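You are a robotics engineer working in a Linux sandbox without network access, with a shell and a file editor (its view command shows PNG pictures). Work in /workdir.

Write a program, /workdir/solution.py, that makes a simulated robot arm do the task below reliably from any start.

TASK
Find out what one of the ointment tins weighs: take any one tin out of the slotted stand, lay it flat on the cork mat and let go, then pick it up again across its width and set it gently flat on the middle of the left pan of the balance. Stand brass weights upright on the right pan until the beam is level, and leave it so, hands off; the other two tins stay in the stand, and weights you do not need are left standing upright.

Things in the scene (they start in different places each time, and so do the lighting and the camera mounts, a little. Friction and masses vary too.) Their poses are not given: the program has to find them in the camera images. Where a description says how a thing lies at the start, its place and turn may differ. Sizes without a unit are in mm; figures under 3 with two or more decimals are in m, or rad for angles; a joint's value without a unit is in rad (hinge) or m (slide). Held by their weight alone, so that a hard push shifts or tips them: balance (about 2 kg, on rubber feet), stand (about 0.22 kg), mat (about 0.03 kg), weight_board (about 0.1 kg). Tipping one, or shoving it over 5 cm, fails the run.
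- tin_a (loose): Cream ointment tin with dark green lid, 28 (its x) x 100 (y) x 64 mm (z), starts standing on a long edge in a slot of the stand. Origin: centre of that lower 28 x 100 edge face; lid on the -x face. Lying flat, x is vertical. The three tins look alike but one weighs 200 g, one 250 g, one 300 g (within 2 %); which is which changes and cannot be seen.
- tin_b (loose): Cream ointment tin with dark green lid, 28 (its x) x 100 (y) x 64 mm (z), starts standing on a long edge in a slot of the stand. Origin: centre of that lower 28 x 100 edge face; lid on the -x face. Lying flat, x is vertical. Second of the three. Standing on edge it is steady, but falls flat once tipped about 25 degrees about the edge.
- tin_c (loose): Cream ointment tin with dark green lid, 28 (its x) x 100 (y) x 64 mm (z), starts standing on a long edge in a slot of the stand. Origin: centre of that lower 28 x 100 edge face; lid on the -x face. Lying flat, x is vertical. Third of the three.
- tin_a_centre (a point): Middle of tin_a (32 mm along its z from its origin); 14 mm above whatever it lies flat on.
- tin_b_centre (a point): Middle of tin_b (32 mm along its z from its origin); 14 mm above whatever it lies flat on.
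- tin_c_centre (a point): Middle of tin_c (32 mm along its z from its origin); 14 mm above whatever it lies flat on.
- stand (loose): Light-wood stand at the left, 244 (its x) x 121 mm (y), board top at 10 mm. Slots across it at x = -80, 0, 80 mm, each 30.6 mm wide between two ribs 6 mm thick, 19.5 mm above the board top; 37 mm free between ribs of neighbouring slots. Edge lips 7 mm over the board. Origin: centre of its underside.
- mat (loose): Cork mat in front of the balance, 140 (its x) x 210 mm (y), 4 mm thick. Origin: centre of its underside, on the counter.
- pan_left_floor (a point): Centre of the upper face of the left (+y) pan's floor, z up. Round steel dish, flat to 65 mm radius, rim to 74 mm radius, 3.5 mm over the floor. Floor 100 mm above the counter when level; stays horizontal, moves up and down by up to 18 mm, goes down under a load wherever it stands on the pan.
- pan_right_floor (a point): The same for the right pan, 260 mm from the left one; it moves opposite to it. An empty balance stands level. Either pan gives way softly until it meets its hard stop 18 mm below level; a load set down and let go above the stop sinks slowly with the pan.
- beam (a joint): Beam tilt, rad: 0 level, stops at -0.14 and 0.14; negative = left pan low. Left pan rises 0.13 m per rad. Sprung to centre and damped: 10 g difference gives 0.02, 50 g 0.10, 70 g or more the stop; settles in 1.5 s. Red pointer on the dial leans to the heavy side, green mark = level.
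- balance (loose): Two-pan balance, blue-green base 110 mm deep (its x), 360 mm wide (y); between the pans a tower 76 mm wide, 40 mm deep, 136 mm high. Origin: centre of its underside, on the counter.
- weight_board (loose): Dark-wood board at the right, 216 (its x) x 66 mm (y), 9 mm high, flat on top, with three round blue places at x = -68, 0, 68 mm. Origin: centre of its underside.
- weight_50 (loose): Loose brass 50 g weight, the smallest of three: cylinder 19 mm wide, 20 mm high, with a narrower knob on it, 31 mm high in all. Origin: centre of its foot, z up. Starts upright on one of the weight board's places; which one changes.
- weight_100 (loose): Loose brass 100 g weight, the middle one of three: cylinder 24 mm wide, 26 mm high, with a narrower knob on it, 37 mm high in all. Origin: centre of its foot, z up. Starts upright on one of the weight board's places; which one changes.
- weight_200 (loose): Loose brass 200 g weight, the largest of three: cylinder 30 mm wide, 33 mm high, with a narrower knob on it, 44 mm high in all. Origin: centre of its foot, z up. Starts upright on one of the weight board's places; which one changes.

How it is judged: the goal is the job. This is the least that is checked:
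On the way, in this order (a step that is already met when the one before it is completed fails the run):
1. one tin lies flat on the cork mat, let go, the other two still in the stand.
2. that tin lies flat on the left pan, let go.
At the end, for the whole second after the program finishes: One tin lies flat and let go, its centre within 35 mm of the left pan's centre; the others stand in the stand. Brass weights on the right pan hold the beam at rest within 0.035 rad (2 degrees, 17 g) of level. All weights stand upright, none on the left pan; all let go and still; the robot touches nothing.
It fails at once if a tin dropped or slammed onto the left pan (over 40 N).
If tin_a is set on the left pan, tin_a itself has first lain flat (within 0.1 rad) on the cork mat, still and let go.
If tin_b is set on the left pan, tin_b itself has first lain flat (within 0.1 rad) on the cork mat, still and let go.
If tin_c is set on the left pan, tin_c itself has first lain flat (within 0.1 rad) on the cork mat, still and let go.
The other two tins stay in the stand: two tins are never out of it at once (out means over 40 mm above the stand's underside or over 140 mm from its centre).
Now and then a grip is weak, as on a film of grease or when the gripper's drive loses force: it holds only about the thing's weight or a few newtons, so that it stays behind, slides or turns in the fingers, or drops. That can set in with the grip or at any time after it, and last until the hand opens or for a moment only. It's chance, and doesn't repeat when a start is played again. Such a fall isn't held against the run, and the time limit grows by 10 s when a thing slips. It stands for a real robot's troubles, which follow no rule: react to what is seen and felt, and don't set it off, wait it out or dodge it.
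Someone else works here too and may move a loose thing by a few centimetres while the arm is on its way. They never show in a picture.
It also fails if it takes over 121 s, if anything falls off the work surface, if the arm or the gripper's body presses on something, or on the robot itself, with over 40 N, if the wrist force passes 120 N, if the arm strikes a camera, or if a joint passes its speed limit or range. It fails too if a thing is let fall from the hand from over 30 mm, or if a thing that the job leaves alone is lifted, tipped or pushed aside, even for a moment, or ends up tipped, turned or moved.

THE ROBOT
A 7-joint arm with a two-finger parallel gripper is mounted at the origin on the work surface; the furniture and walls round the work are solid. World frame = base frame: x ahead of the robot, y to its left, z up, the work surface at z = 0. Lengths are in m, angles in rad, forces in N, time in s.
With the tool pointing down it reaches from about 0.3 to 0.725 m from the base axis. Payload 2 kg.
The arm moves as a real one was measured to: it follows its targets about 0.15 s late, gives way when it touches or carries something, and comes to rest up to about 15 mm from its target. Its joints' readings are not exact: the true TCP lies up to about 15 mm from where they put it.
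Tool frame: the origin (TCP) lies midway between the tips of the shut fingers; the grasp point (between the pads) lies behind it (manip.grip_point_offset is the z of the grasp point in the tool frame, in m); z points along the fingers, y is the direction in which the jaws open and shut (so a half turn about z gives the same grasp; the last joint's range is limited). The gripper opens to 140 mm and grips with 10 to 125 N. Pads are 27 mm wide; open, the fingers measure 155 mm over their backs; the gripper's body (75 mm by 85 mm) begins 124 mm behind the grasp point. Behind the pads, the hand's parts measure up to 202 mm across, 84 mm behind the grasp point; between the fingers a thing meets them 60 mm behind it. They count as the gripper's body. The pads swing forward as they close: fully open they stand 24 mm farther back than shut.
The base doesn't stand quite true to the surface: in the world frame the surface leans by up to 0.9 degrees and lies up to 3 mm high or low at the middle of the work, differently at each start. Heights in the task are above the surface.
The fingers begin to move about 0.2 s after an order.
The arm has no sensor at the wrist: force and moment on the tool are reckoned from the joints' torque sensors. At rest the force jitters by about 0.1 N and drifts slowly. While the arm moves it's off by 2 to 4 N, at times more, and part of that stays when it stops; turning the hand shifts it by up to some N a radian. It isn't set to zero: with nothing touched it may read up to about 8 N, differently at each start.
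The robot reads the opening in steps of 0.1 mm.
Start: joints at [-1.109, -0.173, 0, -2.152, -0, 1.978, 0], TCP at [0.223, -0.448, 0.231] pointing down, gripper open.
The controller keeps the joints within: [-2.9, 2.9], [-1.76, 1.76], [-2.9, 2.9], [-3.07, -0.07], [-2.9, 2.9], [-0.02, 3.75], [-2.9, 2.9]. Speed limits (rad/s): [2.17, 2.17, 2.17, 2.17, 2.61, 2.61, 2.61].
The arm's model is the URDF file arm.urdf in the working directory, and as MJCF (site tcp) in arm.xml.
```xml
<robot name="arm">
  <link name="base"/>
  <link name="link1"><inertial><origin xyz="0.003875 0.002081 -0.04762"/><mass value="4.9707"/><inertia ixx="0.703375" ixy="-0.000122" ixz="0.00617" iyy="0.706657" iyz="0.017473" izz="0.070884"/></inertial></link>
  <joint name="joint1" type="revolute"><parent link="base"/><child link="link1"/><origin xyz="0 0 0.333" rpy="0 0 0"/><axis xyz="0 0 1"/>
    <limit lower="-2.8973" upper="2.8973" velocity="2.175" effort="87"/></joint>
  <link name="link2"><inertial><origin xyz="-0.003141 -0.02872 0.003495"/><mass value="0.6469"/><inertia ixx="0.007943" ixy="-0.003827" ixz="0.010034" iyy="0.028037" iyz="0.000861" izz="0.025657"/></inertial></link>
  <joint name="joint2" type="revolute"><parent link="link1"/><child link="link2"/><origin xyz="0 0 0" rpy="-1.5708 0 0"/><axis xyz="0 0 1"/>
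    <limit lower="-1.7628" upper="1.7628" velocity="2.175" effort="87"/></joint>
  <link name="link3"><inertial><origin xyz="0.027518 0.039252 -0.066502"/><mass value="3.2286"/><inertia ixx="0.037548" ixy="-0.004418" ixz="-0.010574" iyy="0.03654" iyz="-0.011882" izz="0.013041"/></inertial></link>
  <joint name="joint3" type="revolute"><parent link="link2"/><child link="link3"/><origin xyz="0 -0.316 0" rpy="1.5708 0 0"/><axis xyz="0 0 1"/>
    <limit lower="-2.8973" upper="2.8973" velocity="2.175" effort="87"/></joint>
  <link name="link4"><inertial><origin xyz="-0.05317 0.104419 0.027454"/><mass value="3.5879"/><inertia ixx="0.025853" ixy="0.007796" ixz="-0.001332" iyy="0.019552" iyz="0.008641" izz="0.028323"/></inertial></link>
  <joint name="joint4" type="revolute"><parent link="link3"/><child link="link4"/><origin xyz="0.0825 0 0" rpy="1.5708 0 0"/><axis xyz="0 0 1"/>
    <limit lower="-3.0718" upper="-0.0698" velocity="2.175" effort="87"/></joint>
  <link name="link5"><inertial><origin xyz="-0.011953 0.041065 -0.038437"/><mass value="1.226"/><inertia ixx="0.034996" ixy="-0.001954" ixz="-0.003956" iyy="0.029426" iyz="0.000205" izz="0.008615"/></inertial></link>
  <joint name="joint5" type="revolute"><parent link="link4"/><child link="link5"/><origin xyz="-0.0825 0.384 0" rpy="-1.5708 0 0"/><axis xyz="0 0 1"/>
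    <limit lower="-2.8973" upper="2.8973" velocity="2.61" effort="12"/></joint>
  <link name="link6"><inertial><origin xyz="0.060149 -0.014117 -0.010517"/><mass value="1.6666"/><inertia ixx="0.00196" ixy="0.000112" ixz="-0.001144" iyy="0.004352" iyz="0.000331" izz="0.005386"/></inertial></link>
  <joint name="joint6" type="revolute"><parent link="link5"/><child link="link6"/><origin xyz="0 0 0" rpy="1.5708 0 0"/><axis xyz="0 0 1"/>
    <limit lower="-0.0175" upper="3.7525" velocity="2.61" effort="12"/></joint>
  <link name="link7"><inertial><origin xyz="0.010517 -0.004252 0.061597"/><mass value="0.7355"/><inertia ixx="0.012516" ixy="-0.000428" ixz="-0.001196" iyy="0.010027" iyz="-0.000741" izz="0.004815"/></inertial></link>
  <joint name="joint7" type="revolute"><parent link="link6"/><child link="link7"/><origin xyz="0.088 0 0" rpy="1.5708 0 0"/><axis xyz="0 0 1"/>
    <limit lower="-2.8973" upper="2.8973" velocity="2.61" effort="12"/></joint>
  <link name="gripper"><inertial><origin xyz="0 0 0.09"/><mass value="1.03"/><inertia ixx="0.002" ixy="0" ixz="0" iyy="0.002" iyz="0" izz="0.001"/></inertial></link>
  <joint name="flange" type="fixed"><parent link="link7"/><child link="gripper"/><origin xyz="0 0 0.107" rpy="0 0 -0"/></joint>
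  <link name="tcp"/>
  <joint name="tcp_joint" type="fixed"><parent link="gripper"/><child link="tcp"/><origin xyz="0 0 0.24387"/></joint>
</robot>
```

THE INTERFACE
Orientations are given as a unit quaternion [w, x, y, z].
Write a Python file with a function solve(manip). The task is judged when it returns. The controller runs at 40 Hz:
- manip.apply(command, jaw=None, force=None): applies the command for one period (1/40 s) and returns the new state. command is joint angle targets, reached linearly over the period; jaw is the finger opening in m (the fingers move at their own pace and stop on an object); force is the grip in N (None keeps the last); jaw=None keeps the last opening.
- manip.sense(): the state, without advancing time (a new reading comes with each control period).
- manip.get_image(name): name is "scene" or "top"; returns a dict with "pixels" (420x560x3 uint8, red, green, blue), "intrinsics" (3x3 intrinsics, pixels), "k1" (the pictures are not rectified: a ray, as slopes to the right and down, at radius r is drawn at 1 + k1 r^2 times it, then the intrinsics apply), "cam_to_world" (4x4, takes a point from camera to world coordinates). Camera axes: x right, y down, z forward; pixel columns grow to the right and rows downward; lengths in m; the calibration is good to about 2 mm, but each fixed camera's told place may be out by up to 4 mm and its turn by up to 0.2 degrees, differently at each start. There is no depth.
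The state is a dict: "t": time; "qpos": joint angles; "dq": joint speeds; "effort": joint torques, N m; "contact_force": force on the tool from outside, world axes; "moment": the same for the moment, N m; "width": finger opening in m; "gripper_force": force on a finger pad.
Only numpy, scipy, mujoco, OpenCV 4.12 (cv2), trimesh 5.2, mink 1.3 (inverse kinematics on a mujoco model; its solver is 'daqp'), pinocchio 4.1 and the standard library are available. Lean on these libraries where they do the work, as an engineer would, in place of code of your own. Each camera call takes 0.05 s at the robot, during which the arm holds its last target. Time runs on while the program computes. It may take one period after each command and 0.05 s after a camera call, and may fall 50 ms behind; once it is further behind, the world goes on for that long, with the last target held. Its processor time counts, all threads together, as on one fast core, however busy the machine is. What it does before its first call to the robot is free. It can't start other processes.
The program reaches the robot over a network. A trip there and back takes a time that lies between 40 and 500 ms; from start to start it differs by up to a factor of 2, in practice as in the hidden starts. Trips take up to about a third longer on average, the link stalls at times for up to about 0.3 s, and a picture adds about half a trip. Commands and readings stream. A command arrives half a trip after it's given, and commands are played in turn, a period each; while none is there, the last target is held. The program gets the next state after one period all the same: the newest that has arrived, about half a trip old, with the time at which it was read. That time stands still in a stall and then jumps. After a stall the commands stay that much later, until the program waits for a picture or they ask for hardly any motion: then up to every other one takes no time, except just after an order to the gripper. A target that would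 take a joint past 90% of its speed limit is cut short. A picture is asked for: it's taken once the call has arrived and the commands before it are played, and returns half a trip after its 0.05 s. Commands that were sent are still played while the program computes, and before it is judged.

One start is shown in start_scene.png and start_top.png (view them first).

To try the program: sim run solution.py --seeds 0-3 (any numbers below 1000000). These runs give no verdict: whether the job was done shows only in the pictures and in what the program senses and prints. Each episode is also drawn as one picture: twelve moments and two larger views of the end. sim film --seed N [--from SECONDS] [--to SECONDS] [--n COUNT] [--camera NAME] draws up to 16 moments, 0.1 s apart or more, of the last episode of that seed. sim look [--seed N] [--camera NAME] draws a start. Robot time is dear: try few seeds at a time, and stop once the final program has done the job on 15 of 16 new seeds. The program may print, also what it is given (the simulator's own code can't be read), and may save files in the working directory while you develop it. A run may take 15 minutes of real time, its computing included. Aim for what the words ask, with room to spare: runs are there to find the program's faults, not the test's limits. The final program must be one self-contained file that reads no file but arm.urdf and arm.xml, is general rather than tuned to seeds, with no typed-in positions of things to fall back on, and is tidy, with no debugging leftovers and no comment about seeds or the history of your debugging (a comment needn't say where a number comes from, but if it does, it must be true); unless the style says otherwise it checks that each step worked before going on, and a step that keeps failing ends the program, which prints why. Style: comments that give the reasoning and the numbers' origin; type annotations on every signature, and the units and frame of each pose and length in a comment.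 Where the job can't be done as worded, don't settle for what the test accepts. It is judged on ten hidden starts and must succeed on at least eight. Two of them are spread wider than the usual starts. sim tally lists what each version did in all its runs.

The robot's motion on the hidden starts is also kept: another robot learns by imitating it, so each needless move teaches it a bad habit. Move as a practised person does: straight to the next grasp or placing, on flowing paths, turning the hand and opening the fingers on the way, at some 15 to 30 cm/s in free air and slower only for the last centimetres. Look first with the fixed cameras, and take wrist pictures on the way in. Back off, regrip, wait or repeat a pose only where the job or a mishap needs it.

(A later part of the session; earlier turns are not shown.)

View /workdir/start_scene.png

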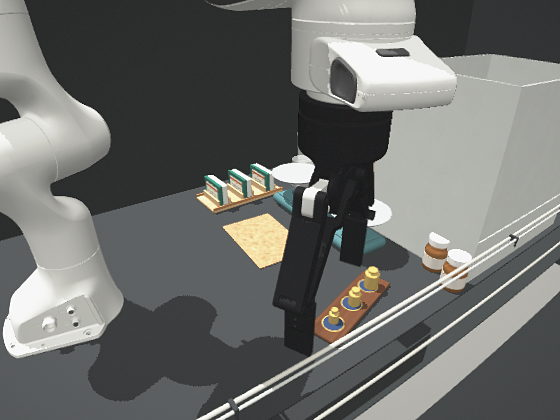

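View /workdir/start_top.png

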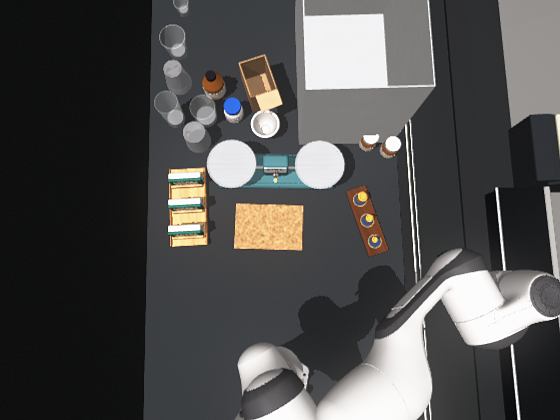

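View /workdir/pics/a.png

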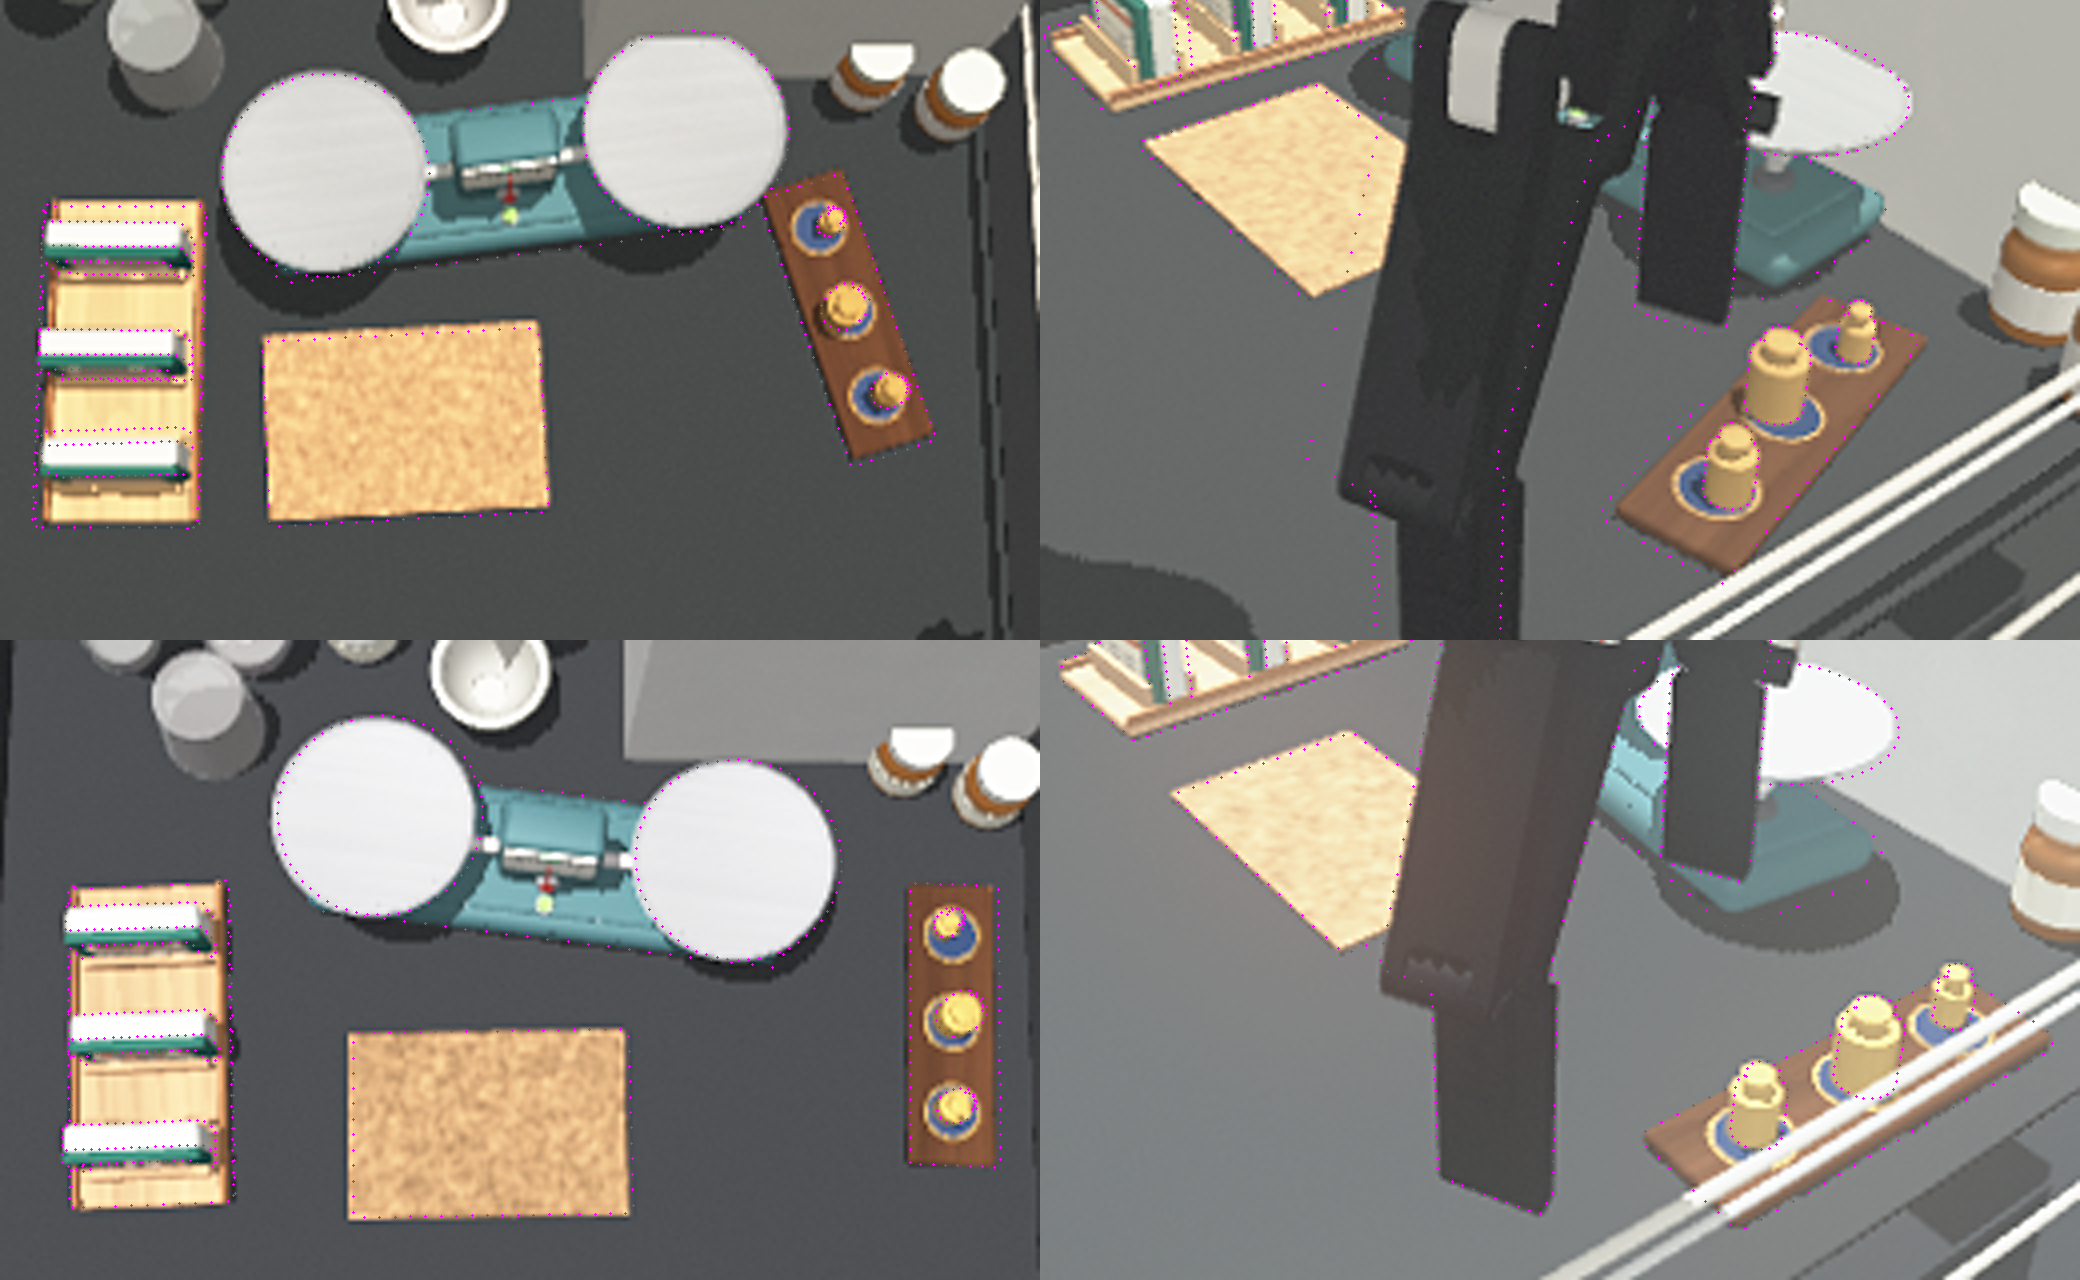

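```bash
cd /workdir; python - <<'E'
s=open('src/30_vision.py').read()
s=s.replace("offsets = np.arange(-8, 9) * 0.5","spacing = max(0.5, reach / 4)\n    offsets = np.arange(-8, 9) * spacing")
s=s.replace("<= 1.0)\n    around","<= max(1.0, spacing))\n    around")
s=s.replace("""    for reach in ([search] if search else []) + [2.0, 1.2, 0.8]:
""","""    reaches = [search] * (search > 0) + [6.0, 4.0, 3.0] * (search > 10) + [2.0, 1.2, 0.8]
    for round_, reach in enumerate(reaches):
""").replace("if reach == search:","if search and round_ == 0:")
open('src/30_vision.py','w').write(s)
s=open('src/50_scene.py').read()
s=s.replace("""        self.arm.calibration = result.values[:count]
""","""        # The things stay where the top camera has them, though it is now placed otherwise.
        before = self.top_view.camera(self.arm.calibration)
        after = self.top_view.camera(result.values[:count])
        for name, frame in self.poses.items():
            pixel = self.top_view.project(before, frame[None, :3, 3])
            self.poses[name] = pose(self.top_view.on_level(after, pixel, frame[2, 3])[0],
                                    frame[:3, :3])
        self.arm.calibration = result.values[:count]
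""")
s=s.replace("def __init__(self, arm: Arm) -> None:\n        self.arm = arm\n","def __init__(self, arm: Arm, top_view: View) -> None:\n        self.arm, self.top_view = arm, top_view\n")
s=s.replace("""others: Shape | None, search: int) -> Array | None:
        \"\"\"Kalman step on the calibration from a model whose further values have the given
        prior covariance. Gives those values, or None if the fit is poor or far-fetched.\"\"\"""","""others: Shape | None, search: int) -> None:
        \"\"\"Kalman step on the calibration from a model whose further values have the prior
        covariance spread. A poor or far-fetched fit (chi-square over 30) is passed over.\"\"\"""")
s=s.replace("> 30:\n            return None","> 30:\n            return").replace("        return result.values[count:]\n","")
s=s.replace("""            frames = self.proposals(top, TIN, [seat, slid(seat, np.pi * Z)], 0.012, others, 1)
            result, frame = self.best_pose([top], name, TIN, frames, others)""","""            frames = [frame for way in (seat, slid(seat, np.pi * Z))
                      for frame in self.proposals(top, TIN, [way], 0.012, others, 1)]
            result, frame = self.best_pose([top, scene], name, TIN, frames, others)""")
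s=s.replace("""        left_out = ("balance", *PANS) if name == "balance" else (name,)
        self.calibrate(views, model, LEVEL_SPREAD, self.screens(*left_out), 7)""","""        self.calibrate(views, model, LEVEL_SPREAD, self.screens(name), 7)""")
s=s.replace("name: str, shape: Shape) -> None:\n        \"\"\"Makes","name: str) -> None:\n        \"\"\"Makes").replace("return values[:count], shape.at(slid(frame, values[count:]))","return values[:count], SHAPES[name].at(slid(frame, values[count:]))")
s=s.replace(', "mat", SHAPES["mat"])',', "mat")').replace(', "board", SHAPES["board"])',', "board")').replace("TINS[0], TIN)","TINS[0])")
a=s.index("        last, tried = self.poses[\"balance\"], []");b=s.index("        score, frame, beam = max(tried")
s=s[:a]+'''        last, beams = self.poses["balance"], (-0.12, 0.0, 0.12)
        tried = [attempt(last, beam) for beam in beams]
        if max(score for score, _, _ in tried) < 0.55:
            turned = [slid(last, np.array([0, 0, yaw * DEG])) for yaw in (0, -5, 5, -10, 10)]
            tried += [attempt(frame, beam) for beam in beams for frame in self.proposals(
                views[0], balance_shape(beam), turned, MOVE_REACH, others, 1)]
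'''+s[b:]
open('src/50_scene.py','w').write(s)
E
cat > src/60_planner.py <<'E'
# ======================================================================================
# Planning: grasps, places and the ways between them
# ======================================================================================

ROOM = 0.020  # m of clearance beyond which more is of no use
LEAST_ROOM = 0.003  # m; about the error of the calibrated hand
WAY_ROOM = 0.015  # m of clearance on the way
FINGER_ROOM = 0.016  # m between each open pad and the thing
TIP_ROOM = 0.007  # m between the fingertips and what the thing stands on
PAD_HALF = 0.0135  # m
# To turn a thing by a quarter, the hand takes it leaning 30 degrees one way and puts it
# down leaning 60 degrees the other way. At the greatest tilt its body clears the table by 4 cm.
TURN_TILT, GREATEST_TILT = 30 * DEG, 66 * DEG
YAW_COST = 0.03  # m of detour that a radian of turning the hand is worth


@dataclass
class Option:
    """A grasp or a place to choose from."""
    cost: float  # m of detour that its drawbacks are worth
    aim: Array  # m, rad; table frame
    width: float  # m across the thing

    @property
    def opening(self) -> float:
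        """Finger opening (m) for coming and going."""
        return min(self.width + 2 * FINGER_ROOM, 0.14)


def heading(yaw: float) -> Array:
    """Level unit vector at a yaw (rad)."""
    return np.array([np.cos(yaw), np.sin(yaw), 0.0])


def bearing(vector: Array) -> float:
    """Yaw (rad) of a vector."""
    return float(np.arctan2(vector[1], vector[0]))


def is_at_rest_right(name: str, frame: Array) -> bool:
    """Whether a weight at this pose (table frame) stands upright, or a tin lies flat."""
    return bool((frame[2, 2] if name in WEIGHTS else abs(frame[2, 0])) > np.cos(0.1))


def grasp(cost: float, tips: Array, yaw: float, tilt: float, width: float) -> Option:
    """The grasp that closes to width (m) with the fingertips at a point (m, table frame).
    Of the equal yaws (rad) it takes the one that keeps the last joint nearest its middle."""
    yaw = bearing(tips) + (yaw - bearing(tips) + np.pi) % (2 * np.pi) - np.pi
    aim = np.r_[tips, yaw, tilt]
    aim[:3] += setback(width) * tool_pose(aim)[:3, 2]
    return Option(cost, aim, width)


def upright_grasps(foot: Array, yaws: Iterable[float], width: float, cost: float) -> list[Option]:
    """Grasps from above of a thing that rests on the point foot (m, table frame). Leaning
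    the hand is a way round obstacles; the pads' lower corners then keep the same height."""
    return [grasp(cost + 0.2 * abs(tilt), foot + (TIP_ROOM + PAD_HALF * abs(np.sin(tilt))) * Z
                  + 0.008 * np.tan(tilt) * heading(yaw), yaw, tilt, width)
            for yaw in yaws for tilt in np.array([0, -15, 15, -30, 30]) * DEG]


def tin_grasps(frame: Array) -> list[Option]:
    """Grasps of a tin at a pose (m, table frame)."""
    centre, up = frame[:3, 3], np.abs(frame[2, :3]).argmax()

    def yaws(axis: int) -> list[float]:
        return [bearing(frame[:3, axis]) + side * np.pi / 2 for side in (-1, 1)]

    if up == 0:  # flat: across its width
        return upright_grasps(centre - TIN_HALF[0] * Z, yaws(2), 2 * TIN_HALF[2], 0.0)
    # Standing: by its two narrow upright faces, so that no finger gets under it when it is
    # turned. The pads cover its centre and stop 4 mm short of the face that comes down.
    across, options = 3 - up, []
    for yaw, side, tilt in itertools.product(yaws(across), (-1, 1), (TURN_TILT, 45 * DEG)):
        forward = side * heading(yaw)
        tips = centre - 0.005 * Z + (TIN_HALF[0] - 0.004 - PAD_HALF * np.cos(tilt)) * forward
        lid_down = forward @ frame[:3, 0] < 0
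        options.append(grasp(0.05 * lid_down + 0.2 * (tilt - TURN_TILT), tips, yaw, side * tilt,
                             2 * TIN_HALF[across]))
    return options


def weight_grasps(name: str, frame: Array) -> list[Option]:
    """Grasps of a weight at a pose (m, table frame)."""
    foot, axis, diameter = frame[:3, 3], frame[:3, 2], WEIGHTS[name][1] * MM
    if axis[2] > 0.7:
        return upright_grasps(foot, np.arange(24) * 15 * DEG, diameter, 0.0)
    # Fallen over: the fingers point towards its foot, which a quarter turn brings down.
    options = []
    for side, tilt in itertools.product((-1, 1), (TURN_TILT, 24 * DEG, 45 * DEG)):
        tips = foot + PAD_HALF * np.cos(tilt) * axis
        tips[2] += max(-0.003, PAD_HALF * np.sin(tilt) + 0.003 - diameter / 2)
        options.append(grasp(0.2 * abs(tilt - TURN_TILT), tips, bearing(-side * axis),
                             side * tilt, diameter))
    return options


def squared(grip: Array, name: str) -> Array:
    """A thing's pose in the tool frame (m) once the pads have centred and aligned it."""
    rotation = grip[:3, :3]
    if name in WEIGHTS:
        now, wanted = rotation[:, 2], rotation[:, 2] * (1, 0, 1)
    else:
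        now = rotation[:, np.abs(rotation[1]).argmax()]
        wanted = np.sign(now[1]) * Y
    return pose(grip[:3, 3] * (1, 0, 1),
                Rotation.align_vectors(wanted, now)[0].as_matrix() @ rotation)


def righting_tilt(name: str, grip: Array) -> float:
    """The hand's tilt (rad) at which a thing held at grip (tool frame) is upright or flat."""
    ups = [grip[:3, 2]] if name in WEIGHTS else [grip[:3, 0], -grip[:3, 0]]
    return min((float(np.arctan2(up[0], -up[2])) for up in ups), key=abs)


def arch(start: Array, goal: Array, level: float, leaving: bool) -> Array:
    """Aims (m, rad; table frame) from start up, over and down to goal, with round corners
    that are at least level (m) high. When leaving a thing, it always sets off upwards."""
    first = raised(start, max(0.04 * leaving, level - start[2]))
    second = raised(goal, max(0.015, level - goal[2]))
    run = (second - first) * min(0.5, 0.15 / (np.linalg.norm((second - first)[:3]) + 1e-6))
    share = np.linspace(0, 1, 30)[:, None]

    def corner(a: Array, b: Array, c: Array) -> Array:
        return (1 - share) ** 2 * a + 2 * share * (1 - share) * b + share ** 2 * c

    return np.vstack([corner(start, first, first + run), corner(second - run, second, goal)])


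class Planner:
    """Chooses aims and paths that keep the hand clear of everything in the scene."""

    def __init__(self, arm: Arm, scene: Scene) -> None:
        self.arm, self.scene = arm, scene

    def room_gauge(self, body: Shape, *left_out: str | None) -> Callable[[Array], float]:
        """A function that gives the clearance (m) of a body (tool frame) at an aim."""
        points = body.skin(0.015)
        things = self.scene.solids("mat", "board", *left_out)  # those two are floor
        wall = BACKGROUND.at(self.scene.poses["balance"])

        def room(aim: Array) -> float:
            placed = carry(tool_pose(aim), points)
            low = placed[placed[:, 2] < 0.19]  # nothing but the wall comes near that height
            return min(wall.distance(placed).min(), things.distance(low).min(initial=1.0))

        return room

    def choose(self, options: Iterable[Option], room: Callable[[Array], float]) -> Option | None:
        """The reachable option of least cost, turning and lack of clearance included."""
        yaw = self.arm.aim()[3]
        queue = [(option.cost + YAW_COST * abs(option.aim[3] - yaw), False, index, option)
                 for index, option in enumerate(options)]
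        heapq.heapify(queue)
        while queue:  # the dearer tests are only made on whatever is best so far
            cost, measured, index, option = heapq.heappop(queue)
            if not measured:
                gap = min(room(option.aim), room(raised(option.aim, 0.03)), ROOM)
                if gap > LEAST_ROOM:
                    heapq.heappush(queue, (cost + 8 * (ROOM - gap), True, index, option))
            elif self.arm.can_reach(option.aim):
                return replace(option, cost=cost)
        return None

    def plan_grasp(self, name: str) -> Option | None:
        """The best grasp of a tin or weight where it is now."""
        frame = self.scene.poses[name]
        options = weight_grasps(name, frame) if name in WEIGHTS else tin_grasps(frame)
        hand = hand_shape(options[0].opening)
        return self.choose(options, self.room_gauge(hand, name, self.scene.support_of(name)))

    def spots(self, support: str) -> list[tuple[float, Array]]:
        """Cost (m) and place (m, table frame) of each spot for setting down on a support."""
        if support == "left pan":
            local = [(0.0, 0.0)]
        elif support == "right pan":  # off the middle, to leave room for a second weight
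            local = [0.028 * heading(k * 30 * DEG)[:2] for k in range(12)]
        elif support == "board":
            local = [(x, 0.0) for x in PLACES]
        else:
            local = list(itertools.product((0, -0.008), (0, -0.02, 0.02, -0.04, 0.04)))
        frame, here = self.scene.poses[support], self.arm.aim()[:2]
        places = carry(frame, np.c_[local, np.full(len(local), SUPPORTS[support][2])])
        return [(0.5 * np.hypot(*spot) + 0.2 * np.linalg.norm(place[:2] - here), place)
                for spot, place in zip(local, places)]

    def plan_place(self, name: str, grip: Array, width: float, tilt: float,
                   support: str) -> Option | None:
        """The best aim at which a thing held at grip (m, tool frame) just meets a support."""
        held = SHAPES[name].at(grip)
        leaning = tool_pose(np.r_[0, 0, 0, 0, tilt])
        depth = lowest(join(held, hand_shape(width)).at(leaning))
        spots, options = self.spots(support), []
        now = self.arm.aim()[3]
        for yaw in now + np.arange(-12, 13) * 15 * DEG:
            frame = tool_pose(np.r_[0, 0, 0, yaw, tilt]) @ grip
            for cost, place in spots:
                offset = place - np.r_[frame[:2, 3], depth]
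                if support == "mat" and name in TINS and not self.scene.covers(
                        "mat", carry(shifted(frame, offset), BOX_POINTS * (TIN_HALF + 0.004))):
                    continue
                options.append(Option(cost, np.r_[offset, yaw, tilt], width))
        body = join(held, hand_shape(width + 2 * FINGER_ROOM))
        return self.choose(options, self.room_gauge(body, support))

    def plan_way(self, goal: Array, body: Shape, rise: float, sink: float) -> Array:
        """Aims to goal (m, rad; table frame) for a body (tool frame): straight up by rise
        (m), over the lowest clear arch, and straight down by sink (m)."""
        start, room = self.arm.aim(), self.room_gauge(body)
        first, last = raised(start, rise), raised(goal, sink)
        needed = min(WAY_ROOM, room(first) - 1.5 * MM, room(last) - 1.5 * MM)
        for level in np.arange(min(first[2], last[2]), 0.4, 0.025):
            way = arch(first, last, level, rise > 0)
            covered = np.r_[0, np.cumsum(np.linalg.norm(
                np.diff(way, axis=0) * np.r_[1, 1, 1, TURN_LEVER, TURN_LEVER], axis=1))]
            marks = np.arange(0.01, covered[-1], 0.02)
            probes = np.array([np.interp(marks, covered, column) for column in way.T]).T
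            if all(room(aim) >= needed for aim in probes):
                return np.vstack([start, way, goal])
        raise Failure("there is no clear way for the hand")
E
cat > src/70_job.py <<'E'
# ======================================================================================
# The job
# ======================================================================================

GRIP_FORCE = {"tin": 50.0, "weight": 30.0}  # N; over ten times what they weigh
WIDTH_TOLERANCE = 0.0024  # m; under half the least step between the weights' diameters
HOVER = 0.035  # m above a place at which the last look is taken
# A pan gives way by 18 mm, so a load is let go this far (m) into that soft stroke; on a
# hard support the arm's own give takes up the smaller press.
PAN_PRESS, HARD_PRESS = 0.009, 0.0015
BEAM_SETTLING = 1.5  # s
LEVEL = 0.025  # rad; the task allows 0.035, and the masses' 2 % make up to 0.012
TRIES = 5  # mishaps with one thing before giving up
# Where the hand waits while both cameras search: radius and height (m), bearing (rad).
LOOKOUT_RADIUS, LOOKOUT_HEIGHT, LOOKOUT_BEARING = 0.34, 0.30, 52 * DEG


class Job:
    """Weighs one tin. Each move is chosen from what the cameras last showed, and the look
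    before each grasp and each placing also checks the move before it."""

    def __init__(self, manip: Any) -> None:
        self.arm = Arm(manip)
        top, side = View("top", manip.get_image("top")), View("scene", manip.get_image("scene"))
        self.scene = Scene(self.arm, top)
        self.scene.survey(top, side)
        self.planner = Planner(self.arm, self.scene)
        self.tin = self.choose_tin()
        self.has_lain = False  # whether the tin was seen lying flat and free on the mat
        self.busy_with = self.tin
        self.held: Shape | None = None  # what the hand holds, tool frame
        self.rise = 0.0  # m that the next move must first go straight up
        self.let_go_at = 0.0  # s

    def choose_tin(self) -> str:
        """The tin nearest to the robot that the leaning hand can take with ease."""
        grasps = {}
        for name in TINS:
            option = self.planner.plan_grasp(name)
            if option is not None:
                grasps[name] = option.cost
                if option.cost < 0.1:
                    return name
        if not grasps:
            raise Failure("no tin can be reached")
        return min(grasps, key=grasps.get)

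    # ---- the plan

    def run(self) -> int:
        """Does the job and gives the tin's mass (g)."""
        mishaps: Counter[str] = Counter()
        for _ in range(20):
            try:
                mass = self.next_step()
                if mass:
                    return mass
            except Mishap as mishap:
                name = self.busy_with
                print(f"{name}: {mishap}")
                mishaps[name] += 1
                if mishaps[name] >= TRIES:
                    raise Failure(f"{TRIES} tries with the {name} failed") from mishap
                self.find_again(name)
        raise Failure("the beam does not come level")

    def next_step(self) -> int | None:
        """Makes the one move that is due; gives the tin's mass (g) once none is."""
        scene, heaviest = self.scene, max(WEIGHTS, key=lambda name: WEIGHTS[name][0])
        if not self.tin_is_on_pan():
            self.move_tin()
            return None
        if scene.support_of(heaviest) != "right pan":  # no tin is lighter than this weight
            self.move_weight(heaviest, "right pan")
            return None
        self.watch_beam()
        on_pan = scene.riders("right pan")
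        load = sum(WEIGHTS[name][0] for name in on_pan)
        mass = min(TIN_MASSES, key=lambda grams: abs(
            np.clip((load - grams) * BEAM_PER_GRAM, -BEAM_STOP, BEAM_STOP) - scene.beam))
        wanted = [heaviest] + [name for name, (grams, _, _) in WEIGHTS.items()
                               if grams == mass - WEIGHTS[heaviest][0]]
        for name in sorted(WEIGHTS, key=lambda name: name in wanted):  # take off, then add
            support = scene.support_of(name)
            misplaced = support != "right pan" if name in wanted else support in PANS
            if misplaced or not is_at_rest_right(name, scene.poses[name]):
                self.move_weight(name, "right pan" if name in wanted else "board")
                return None
        return mass if self.tin_is_on_pan() and abs(scene.beam) < LEVEL else None

    def tin_is_on_pan(self) -> bool:
        """Whether the tin lies flat near the left pan's middle (the task allows 35 mm)."""
        frame = self.scene.poses[self.tin]
        return (self.has_lain and is_at_rest_right(self.tin, frame)
                and flat_distance(frame, self.scene.poses["left pan"]) < 0.025)

    def move_tin(self) -> None:
        """Takes the tin to the mat, or to the left pan if it has lain on the mat."""
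        frame, grip = self.pick(self.tin)
        is_flat = is_at_rest_right(self.tin, frame)
        self.has_lain |= is_flat and self.scene.covers("mat", carry(frame, BOX_POINTS * TIN_HALF))
        self.place(self.tin, grip, "left pan" if self.has_lain and is_flat else "mat")

    def move_weight(self, name: str, support: str) -> None:
        """Stands a weight on a support."""
        self.place(name, self.pick(name)[1], support)

    def watch_beam(self) -> None:
        """Lifts the hand clear, reads the beam and checks that all is as it was left."""
        arm, scene = self.arm, self.scene
        if self.rise:
            self.go(raised(arm.aim(), 0.075), arm.opening, straight=True)
        arm.hold(self.let_go_at + BEAM_SETTLING - arm.state["t"])
        views = arm.look("scene")
        scene.place_robot()
        self.busy_with = "balance"
        if not scene.track(views, "balance"):
            raise Mishap("it is not to be seen")
        scene.track(views, "board")
        for name in (self.tin, *WEIGHTS):
            self.busy_with = name
            if not scene.track(views, name) and not scene.is_hidden(views, name):
                raise Mishap("it is not as it was left")

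    # ---- moves

    def go(self, goal: Array, opening: float | None = None, sink: float = 0.0,
           straight: bool = False) -> None:
        """Moves to goal (m, rad; table frame), the last sink (m) straight down and gently,
        sending the fingers to opening (m) on the way."""
        arm = self.arm
        body = hand_shape(arm.state["width"] if opening is None else opening)
        body = body if self.held is None else join(body, self.held)
        way = (np.array([arm.aim(), goal]) if straight
               else self.planner.plan_way(goal, body, self.rise, sink))
        rise, self.rise = self.rise, 0.0
        arm.follow(timed(way, rise > 0, sink > 0), opening, 0.05 if rise else 0.0)

    def grasp_of(self, name: str) -> Option:
        """The best grasp of a thing."""
        option = self.planner.plan_grasp(name)
        if option is None:
            raise Failure(f"the hand cannot get at the {name}")
        return option

    def pick(self, name: str) -> tuple[Array, Array]:
        """Grips a thing. Gives its pose (m) in the table frame and in the tool frame."""
        arm, scene = self.arm, self.scene
        self.busy_with = name
        option = self.grasp_of(name)
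        # The last look is from just above it, as someone may have moved it meanwhile.
        height = -lowest(SHAPES[name].at(pose(rotation=-np.eye(3)) @ scene.poses[name]))
        self.go(raised(option.aim, height + 0.022 - option.aim[2]), option.opening)
        views = arm.look("scene")
        scene.sight_hand(views)
        support = scene.support_of(name)
        if support is not None:
            scene.track(views, support)
        if not scene.track(views, name) or scene.support_of(name) != support:
            raise Mishap("it is not where it was expected")
        option = self.grasp_of(name)
        arm.await_opening(option.opening - 0.004)
        self.go(option.aim, option.opening, sink=height - option.aim[2] + 0.004)
        arm.order_fingers(0.0, GRIP_FORCE["weight" if name in WEIGHTS else "tin"])
        width = arm.await_grip(option.opening)
        # Out of a slot the tin must clear the 19.5 mm ribs; a pan follows its load up.
        self.rise = 0.025 if support in ("stand", *PANS) else 0.008
        if abs(width - option.width) > WIDTH_TOLERANCE:
            self.open_fingers(width, option.opening)
            self.correct_weight_names(name, width)
            raise Mishap(f"the fingers closed to {width / MM:.0f} mm")
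        frame = scene.poses[name]
        grip = squared(np.linalg.inv(arm.tool(arm.state["qpos"])) @ frame, name)
        arm.least_width = 0.4 * width  # a weight that slides down is still held by its knob
        arm.load = 9.81e-3 * (WEIGHTS[name][0] if name in WEIGHTS else np.mean(TIN_MASSES))
        return frame, grip

    def correct_weight_names(self, name: str, width: float) -> None:
        """Swaps two weights' names if the one gripped has the other's diameter (m)."""
        poses = self.scene.poses
        for other, (_, diameter, _) in WEIGHTS.items():
            if name in WEIGHTS and abs(width - diameter * MM) < 0.001:
                poses[name], poses[other] = poses[other], poses[name]

    def place(self, name: str, grip: Array, support: str) -> None:
        """Sets the thing held at grip (m, tool frame) down on a support and lets go."""
        arm, scene = self.arm, self.scene
        origin, width = scene.poses.pop(name), arm.state["width"]
        try:
            for tries_left in (2, 1, 0):
                try:
                    grip = self.set_down(name, grip, support)
                    break
                except Mishap as mishap:
                    if arm.state["width"] < arm.least_width:
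                        scene.poses[name] = origin
                        raise
                    if not tries_left:
                        raise Failure(f"the {name} cannot be set down: {mishap}") from mishap
                    self.rise = 0.02
        finally:
            self.held, arm.load, arm.least_width = None, 0.0, 0.0
        self.open_fingers(arm.state["width"], width + 2 * FINGER_ROOM)
        self.rise = 0.015
        frame = arm.tool(arm.joints) @ grip
        # Let go, it settles on the support in the nearest way of resting.
        axis = frame[:3, np.abs(frame[2, :3]).argmax()]
        level = Rotation.align_vectors(np.sign(axis[2]) * Z, axis)[0].as_matrix()
        frame = pose(frame[:3, 3], level @ frame[:3, :3])
        floor = scene.top(scene.support_below(frame[:3, 3] + PAN_PRESS * Z))
        scene.poses[name] = shifted(frame, (floor - lowest(SHAPES[name].at(frame))) * Z)

    def place_for(self, name: str, grip: Array, support: str) -> tuple[Array, str]:
        """Aim (m, rad; table frame) and support for setting the held thing down."""
        tilt = righting_tilt(name, grip)
        if name in WEIGHTS and abs(tilt) > GREATEST_TILT + 20 * DEG:
            # It has turned too far in the fingers to stand: lay it down, to be taken anew.
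            tilt, support = tilt - np.sign(tilt) * 90 * DEG, "mat"
        tilt = float(np.clip(tilt, -GREATEST_TILT, GREATEST_TILT))
        for choice in (support, "mat"):
            option = self.planner.plan_place(name, grip, self.arm.state["width"], tilt, choice)
            if option is not None:
                return option.aim, choice
        raise Failure(f"there is no room to set the {name} down")

    def set_down(self, name: str, grip: Array, support: str) -> Array:
        """Brings the held thing onto a support; gives its last pose in the tool frame (m)."""
        arm, scene = self.arm, self.scene
        self.held = SHAPES[name].at(grip)
        aim, support = self.place_for(name, grip, support)
        self.go(raised(aim, HOVER))
        # A hand that leans far hides its load from the side; an upright one, from above.
        views = arm.look("top" if abs(aim[4]) > 45 * DEG else "scene")
        scene.sight_hand(views, self.held)
        seen = scene.track_held(views, name, grip)
        grip = grip if seen is None else seen
        self.held = SHAPES[name].at(grip)
        scene.robot = join(scene.robot, self.held.at(arm.tool(arm.state["qpos"])))
        if not scene.track(views, support):
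            raise Mishap(f"the {support} is not to be seen")
        aim, support = self.place_for(name, grip, support)
        press = HARD_PRESS
        if support in PANS:
            stroke = scene.top(support) - (PAN_LEVEL - PAN_ARM * BEAM_STOP)
            press = float(np.clip(stroke, HARD_PRESS, PAN_PRESS))
        self.go(raised(aim, -press), sink=press + 0.012)
        return grip

    def open_fingers(self, width: float, opening: float) -> None:
        """Opens from width to opening (m) and waits until the pads are well clear."""
        self.arm.order_fingers(min(opening, 0.14))
        self.arm.await_opening(width + 0.006)
        self.let_go_at = self.arm.state["t"]

    def find_again(self, name: str) -> None:
        """Finds a thing after a mishap: first from here, then with the arm out of the way."""
        arm, scene = self.arm, self.scene
        if name in scene.poses and name not in SUPPORTS:
            views = arm.look("scene")
            scene.place_robot()
            if scene.is_still_there(views, name):
                self.rise = 0.01
                return
        side = LOOKOUT_BEARING * (1 if arm.aim()[1] > 0.12 else -1)
        self.rise = 0.02
        self.go(np.r_[LOOKOUT_RADIUS * heading(side) + LOOKOUT_HEIGHT * Z, side / 2, 0], 0.07)
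        for _ in range(3):
            views = arm.look("top", "scene")
            scene.place_robot()
            for other in ("balance", "mat", "stand", "board"):
                scene.track(views, other)
            lost = [other for other in (self.tin, *WEIGHTS)
                    if other == name or not scene.track(views, other, 0.02)]
            for other in lost:
                scene.poses.pop(other, None)
            lost = [other for other in lost if not scene.find_anywhere(*views, other)]
            if not lost:
                return
            name = lost[0]
        raise Failure(f"the {name} is nowhere to be seen")


def solve(manip: Any) -> None:
    """Weighs a tin and leaves the balance level, or prints why that could not be done."""
    cv2.setNumThreads(1)
    try:
        print(f"The tin weighs {Job(manip).run()} g.")
    except (Failure, Mishap) as reason:
        print(f"Stopped: {reason}.")
E
python - <<'E'
s=open('src/50_scene.py').read()
s=s.replace('''    def covers(self, support: str, point: Array) -> bool:
        """Whether a point (m, table frame) lies over or under a support's top."""
        x, y, _ = np.abs(carry(np.linalg.inv(self.poses[support]), point))
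        half_x, half_y, _ = SUPPORTS[support]
        return bool(np.hypot(x, y) < half_x if support in PANS else x < half_x and y < half_y)
''','''    def covers(self, support: str, points: Array) -> bool:
        """Whether a point, or all of several (m, table frame), is over or under a support."""
        frame, (half_x, half_y, _) = self.poses[support], SUPPORTS[support]
        x, y, _ = np.abs((points - frame[:3, 3]) @ frame[:3, :3]).T
        inside = np.hypot(x, y) < half_x if support in PANS else (x < half_x) & (y < half_y)
        return bool(inside.all())
''')
s=s.replace('''    def is_hidden(''','''    def is_still_there(self, views: Sequence[View], name: str) -> bool:
        """Whether a tin or weight is clearly seen resting as before, at most 12 mm away."""
        frame = self.search_near(views, name, SHAPES[name], self.screens(name), 0.012, 0.55)
        if frame is not None:
            self.put(name, frame)
        return frame is not None

    def is_hidden(''')
s=s.replace("                    reach: float) -> Array | None:","                    reach: float, least_score: float = SEEN) -> Array | None:").replace("return frame if result.score >= SEEN else None","return frame if result.score >= least_score else None")
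s=s.replace("        for other in lost:","        for other in lost:")
open('src/50_scene.py','w').write(s)
s=open('src/10_geometry.py').read()
s=s.replace("import itertools\n","import heapq\nimport itertools\nfrom collections import Counter\n").replace("dataclass, field, replace","dataclass, replace")
open('src/10_geometry.py','w').write(s)
E
cat > src/00_head.py <<'E'
"""Weighs an ointment tin on a two-pan balance.

The tin is taken from its slot by its ends with a leaning hand and turned flat onto the mat,
then gripped across its width and set on the left pan. The 200 g weight goes on the right
pan, and the beam's tilt tells which weight, if any, is still missing.

Things are found by fitting their known outlines to colour edges. The hand's outline is
fitted in the same pictures, which calibrates the joints, the cameras and the table's lean.

Frames: the base frame is the robot's; the table frame is the same, but set true to the
table, so that heights count from its top. Poses are 4x4 matrices; lengths are in m and
angles in rad unless said otherwise.
"""
E
cat > dev/tail.py <<'E'

# ---------------- dev recorder
import pickle as _pk, time as _tm, traceback as _tb, copy as _cp
_solve=solve; _EV=[]; _CUR={}; _FITS=[]
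class _Rec:
    def __init__(s,m): s.m=m;s.log=[];s.pics=[];s.grip_point_offset=m.grip_point_offset
    def sense(s): return s.m.sense()
    def apply(s,c,jaw=None,force=None):
        st=s.m.apply(c,jaw=jaw,force=force);a=_CUR.get('arm');s.log.append((np.array(c),a.joints.copy(),a.opening,st));return st
    def get_image(s,n):
        im=s.m.get_image(n);s.pics.append(dict(name=n,im=im,i=len(s.log),st=s.m.sense()));return im
_fit=fit
def fit(*a,**k):
    r=_fit(*a,**k);_FITS.append(round(r.score,2));return r
def _wrap(cls,name,show):
    f=getattr(cls,name)
    def g(self,*a,**k):
        if cls is Scene: _CUR['scene']=self
        n0=len(_FITS);t0=_tm.process_time();sc=_CUR.get('scene');pre=None if sc is None else dict(poses=dict(sc.poses),cal=sc.arm.calibration.copy(),cov=sc.covariance.copy(),beam=sc.beam,robot=vars(sc.robot))
        r=f(self,*a,**k);sc=_CUR['scene']
        _EV.append(dict(f=name,t=_CUR['arm'].state['t'],i=len(_CUR['rec'].log),pic=len(_CUR['rec'].pics),txt=show(self,r,pre,*a,**k),fits=_FITS[n0:],cpu=_tm.process_time()-t0,poses=dict(sc.poses),cal=sc.arm.calibration.copy(),beam=sc.beam,pre=pre,st=sc.arm.state,r=r if isinstance(r,np.ndarray) else None))
        return r
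    setattr(cls,name,g)
_ai=Arm.__init__
def _ai2(s,*a,**k): _CUR['arm']=s;_ai(s,*a,**k)
Arm.__init__=_ai2
_mm=lambda v:np.round(np.asarray(v)*1000,1).tolist()
_wrap(Scene,'survey',lambda s,r,p,*a:'')
_wrap(Scene,'sight_hand',lambda s,r,p,*a,**k:'d=%s'%_mm(s.arm.tool(s.arm.state['qpos'])[:3,3]-s.arm.tool(s.arm.state['qpos'],p['cal'])[:3,3]))
_wrap(Scene,'track',lambda s,r,p,v,n,*a:'%s %s d=%s beam %.3f'%(n,r,_mm(s.poses[n][:3,3]-p['poses'][n][:3,3]),s.beam))
_wrap(Scene,'is_still_there',lambda s,r,p,v,n:'%s %s'%(n,r))
_wrap(Scene,'find_anywhere',lambda s,r,p,*a:'%s %s %s'%(a[2],r,np.round(s.poses.get(a[2],np.eye(4))[:3],3).tolist()))
_wrap(Scene,'track_held',lambda s,r,p,v,n,g:'%s %s'%(n,None if r is None else _mm(step_between(g,r))))
_op=lambda r:None if r is None else 'cost %.3f %s yaw %.0f tilt %.0f'%(r.cost,_mm(r.aim[:3]),r.aim[3]/DEG,r.aim[4]/DEG)
_wrap(Planner,'plan_grasp',lambda s,r,p,n:'%s %s'%(n,_op(r)))
_wrap(Planner,'plan_place',lambda s,r,p,*a:'%s %s %s'%(a[0],a[-1],_op(r)))
_wrap(Planner,'plan_way',lambda s,r,p,*a:'top %.3f'%r[:,2].max())
_er=lambda s:'err %s'%_mm(step_between(s.tool(s.joints),s.tool(s.state['qpos'])))
_wrap(Arm,'look',lambda s,r,p,*a:'%s %s w=%.1f gf=%.1f'%(a,_er(s),s.state['width']*1e3,s.state['gripper_force']))
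_wrap(Arm,'await_grip',lambda s,r,p,*a:'w=%.1f gf=%.1f %s'%(r*1e3,s.state['gripper_force'],_er(s)))
_wrap(Job,'open_fingers',lambda s,r,p,*a:_er(s.arm))
def solve(manip):
    rec=_CUR['rec']=_Rec(manip)
    try: _solve(rec)
    except Exception: print(_tb.format_exc())
    name='data/r_%d.pkl'%(_tm.time()*1000%1e9);print(name)
    _pk.dump((rec.log,rec.pics,_EV),open(name,'wb'))
E
cat > dev/build.sh <<'E'
cd /workdir; python - <<'P'
import glob
parts=[open(f).read().strip('\n') for f in sorted(glob.glob('src/*.py'))]
s=parts[0]+'\n\n'+'\n\n\n'.join(parts[1:])+'\n'
open('solution.py','w').write(s);open('dev/rec.py','w').write(s+open('dev/tail.py').read())
P
E
cat > dev/ev.py <<'E'
import pickle,sys
log,pics,ev=pickle.load(open(sys.argv[1],'rb'))
for e in ev:
    if len(sys.argv)>2 and e['f'] in('plan_way',): continue
    print('%5.1f p%d %-11s %3dms %s %s'%(e['t'],e['pic']-1,e['f'],e['cpu']*1e3,e['txt'],e['fits'][:12] or ''))
E
sed -i 's/sc=Scene(arm);top,scn=View(.top.,d\[.top.\]),View(.scene.,d\[.scene.\])/top,scn=View("top",d["top"]),View("scene",d["scene"]);sc=Scene(arm,top)/' dev/t1.py
cat >> dev/t1.py <<'E'
pl=Planner(arm,sc)
for n in (*TINS,*WEIGHTS):
    t=time.process_time();o=pl.plan_grasp(n);print(n,o,time.process_time()-t)
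o=pl.plan_grasp(TINS[0]);t=time.process_time();w=pl.plan_way(raised(o.aim,.06),hand_shape(.13),0,0);print(time.process_time()-t,w[::8]);A=timed(w,False,False);print(len(A)/40,time.process_time()-t);Q=arm.solve(A,1);print(time.process_time()-t,np.abs(np.diff(Q,axis=0)).max(0)*40,Q[-1])
print(max(np.abs(step_between(arm.tool(q),tool_pose(a))).max() for q,a in zip(Q,A)))
E
python dev/t1.py
```

```text
time 3.428011656 [0.61, 0.54, 0.61, 0.95, 0.95, 0.55, 0.59, 0.39, 0.58, 0.76, 0.59, 0.53, 0.97, 0.7, 0.69, 0.36, 0.72, 0.5, 0.7, 0.48, 0.7, 0.41, 0.72, 0.33, 0.35, 0.44, 0.71, 0.74, 0.34, 0.29, 0.74]
[  3.426   5.256   2.653  -3.156  22.569  -0.071 -25.019   0.664  -2.627 -12.346   1.619   0.511   0.624  -0.231  -1.903   1.261  -2.441   0.588   3.063   0.747   0.211
  -0.869]
   balance [ 0.618 -0.015  0.   ] 6.3
   left pan [0.602 0.114 0.1  ] 6.3
   right pan [ 0.631 -0.145  0.1  ] 6.3
   mat [0.432 0.063 0.   ] 2.0
   stand [0.481 0.277 0.   ] -1.2
   board [ 0.509 -0.275  0.   ] 16.8
   near tin [0.399 0.27  0.042] -1.9
   middle tin [0.479 0.273 0.042] -2.0
   far tin [0.558 0.269 0.042] -2.0
   100 g weight [ 0.446 -0.302  0.009] 16.8
   200 g weight [ 0.51  -0.269  0.009] 14.8
   50 g weight [ 0.576 -0.263  0.009] 16.7
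time 1.0427129050000001 [0.78, 0.78, 0.77, 0.95, 0.54, 0.95, 0.57, 0.44, 0.4, 0.77, 0.54, 0.54, 0.96, 0.68, 0.72, 0.4, 0.69, 0.47, 0.69, 0.46, 0.71, 0.42, 0.72, 0.35, 0.3, 0.42, 0.71, 0.67, 0.39, 0.22, 0.74]
[  2.985   5.895   2.409  -1.674  17.849  -0.98  -18.782  -0.498 -10.792  -6.028  -0.382   1.953   0.317   1.186   0.195   0.945  -1.273   0.518   0.412  -1.459   0.271
  -1.29 ]
   balance [ 0.607 -0.023  0.   ] -7.0
   left pan [0.622 0.107 0.1  ] -7.0
   right pan [ 0.591 -0.151  0.1  ] -7.0
   mat [0.41  0.024 0.   ] 1.1
   stand [0.468 0.283 0.   ] 2.6
   board [ 0.488 -0.329  0.   ] -1.7
   near tin [0.386 0.277 0.042] 1.7
   middle tin [0.467 0.276 0.042] 1.4
   far tin [0.548 0.283 0.042] 0.9
   100 g weight [ 0.422 -0.326  0.009] -3.8
   200 g weight [ 0.492 -0.33   0.009] -1.3
   50 g weight [ 0.563 -0.326  0.009] -2.6
near tin Option(cost=np.float64(0.08366456460132618), aim=array([ 0.383,  0.277,  0.028,  0.03 , -0.524]), width=np.float64(0.1)) 0.01567625299999964
middle tin Option(cost=np.float64(0.03351507111740373), aim=array([0.471, 0.276, 0.028, 0.025, 0.524]), width=np.float64(0.1)) 0.007693662000000323
far tin Option(cost=np.float64(0.03323943700707431), aim=array([0.551, 0.283, 0.028, 0.016, 0.524]), width=np.float64(0.1)) 0.008056462999999958
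50 g weight Option(cost=np.float64(0.045145526751164164), aim=array([ 0.563, -0.326,  0.016, -0.785,  0.   ]), width=0.019) 0.03816831399999998
100 g weight Option(cost=np.float64(0.007938931279741854), aim=array([ 0.422, -0.326,  0.016, -1.047,  0.   ]), width=0.024) 0.021741309000000264
200 g weight Option(cost=np.float64(0.0013413116624756327), aim=array([ 0.492, -0.33 ,  0.016, -1.047,  0.   ]), width=0.03) 0.019606657000000638
0.012477443999999949 [[ 0.228 -0.44   0.229 -1.092  0.002]
 [ 0.229 -0.432  0.227 -1.079 -0.004]
 [ 0.236 -0.401  0.222 -1.031 -0.026]
 [ 0.247 -0.349  0.213 -0.95  -0.065]
 [ 0.354  0.143  0.126 -0.18  -0.425]
 [ 0.368  0.209  0.113 -0.077 -0.473]
 [ 0.377  0.253  0.102 -0.008 -0.505]
 [ 0.382  0.275  0.092  0.026 -0.522]]
3.475 0.014341478999999602
0.04023581799999931 [0.628 0.721 0.164 0.794 0.154 0.228 0.222] [ 0.414  0.362  0.051 -1.84   0.192  1.724  0.374]
5.0386481949742764e-05
```

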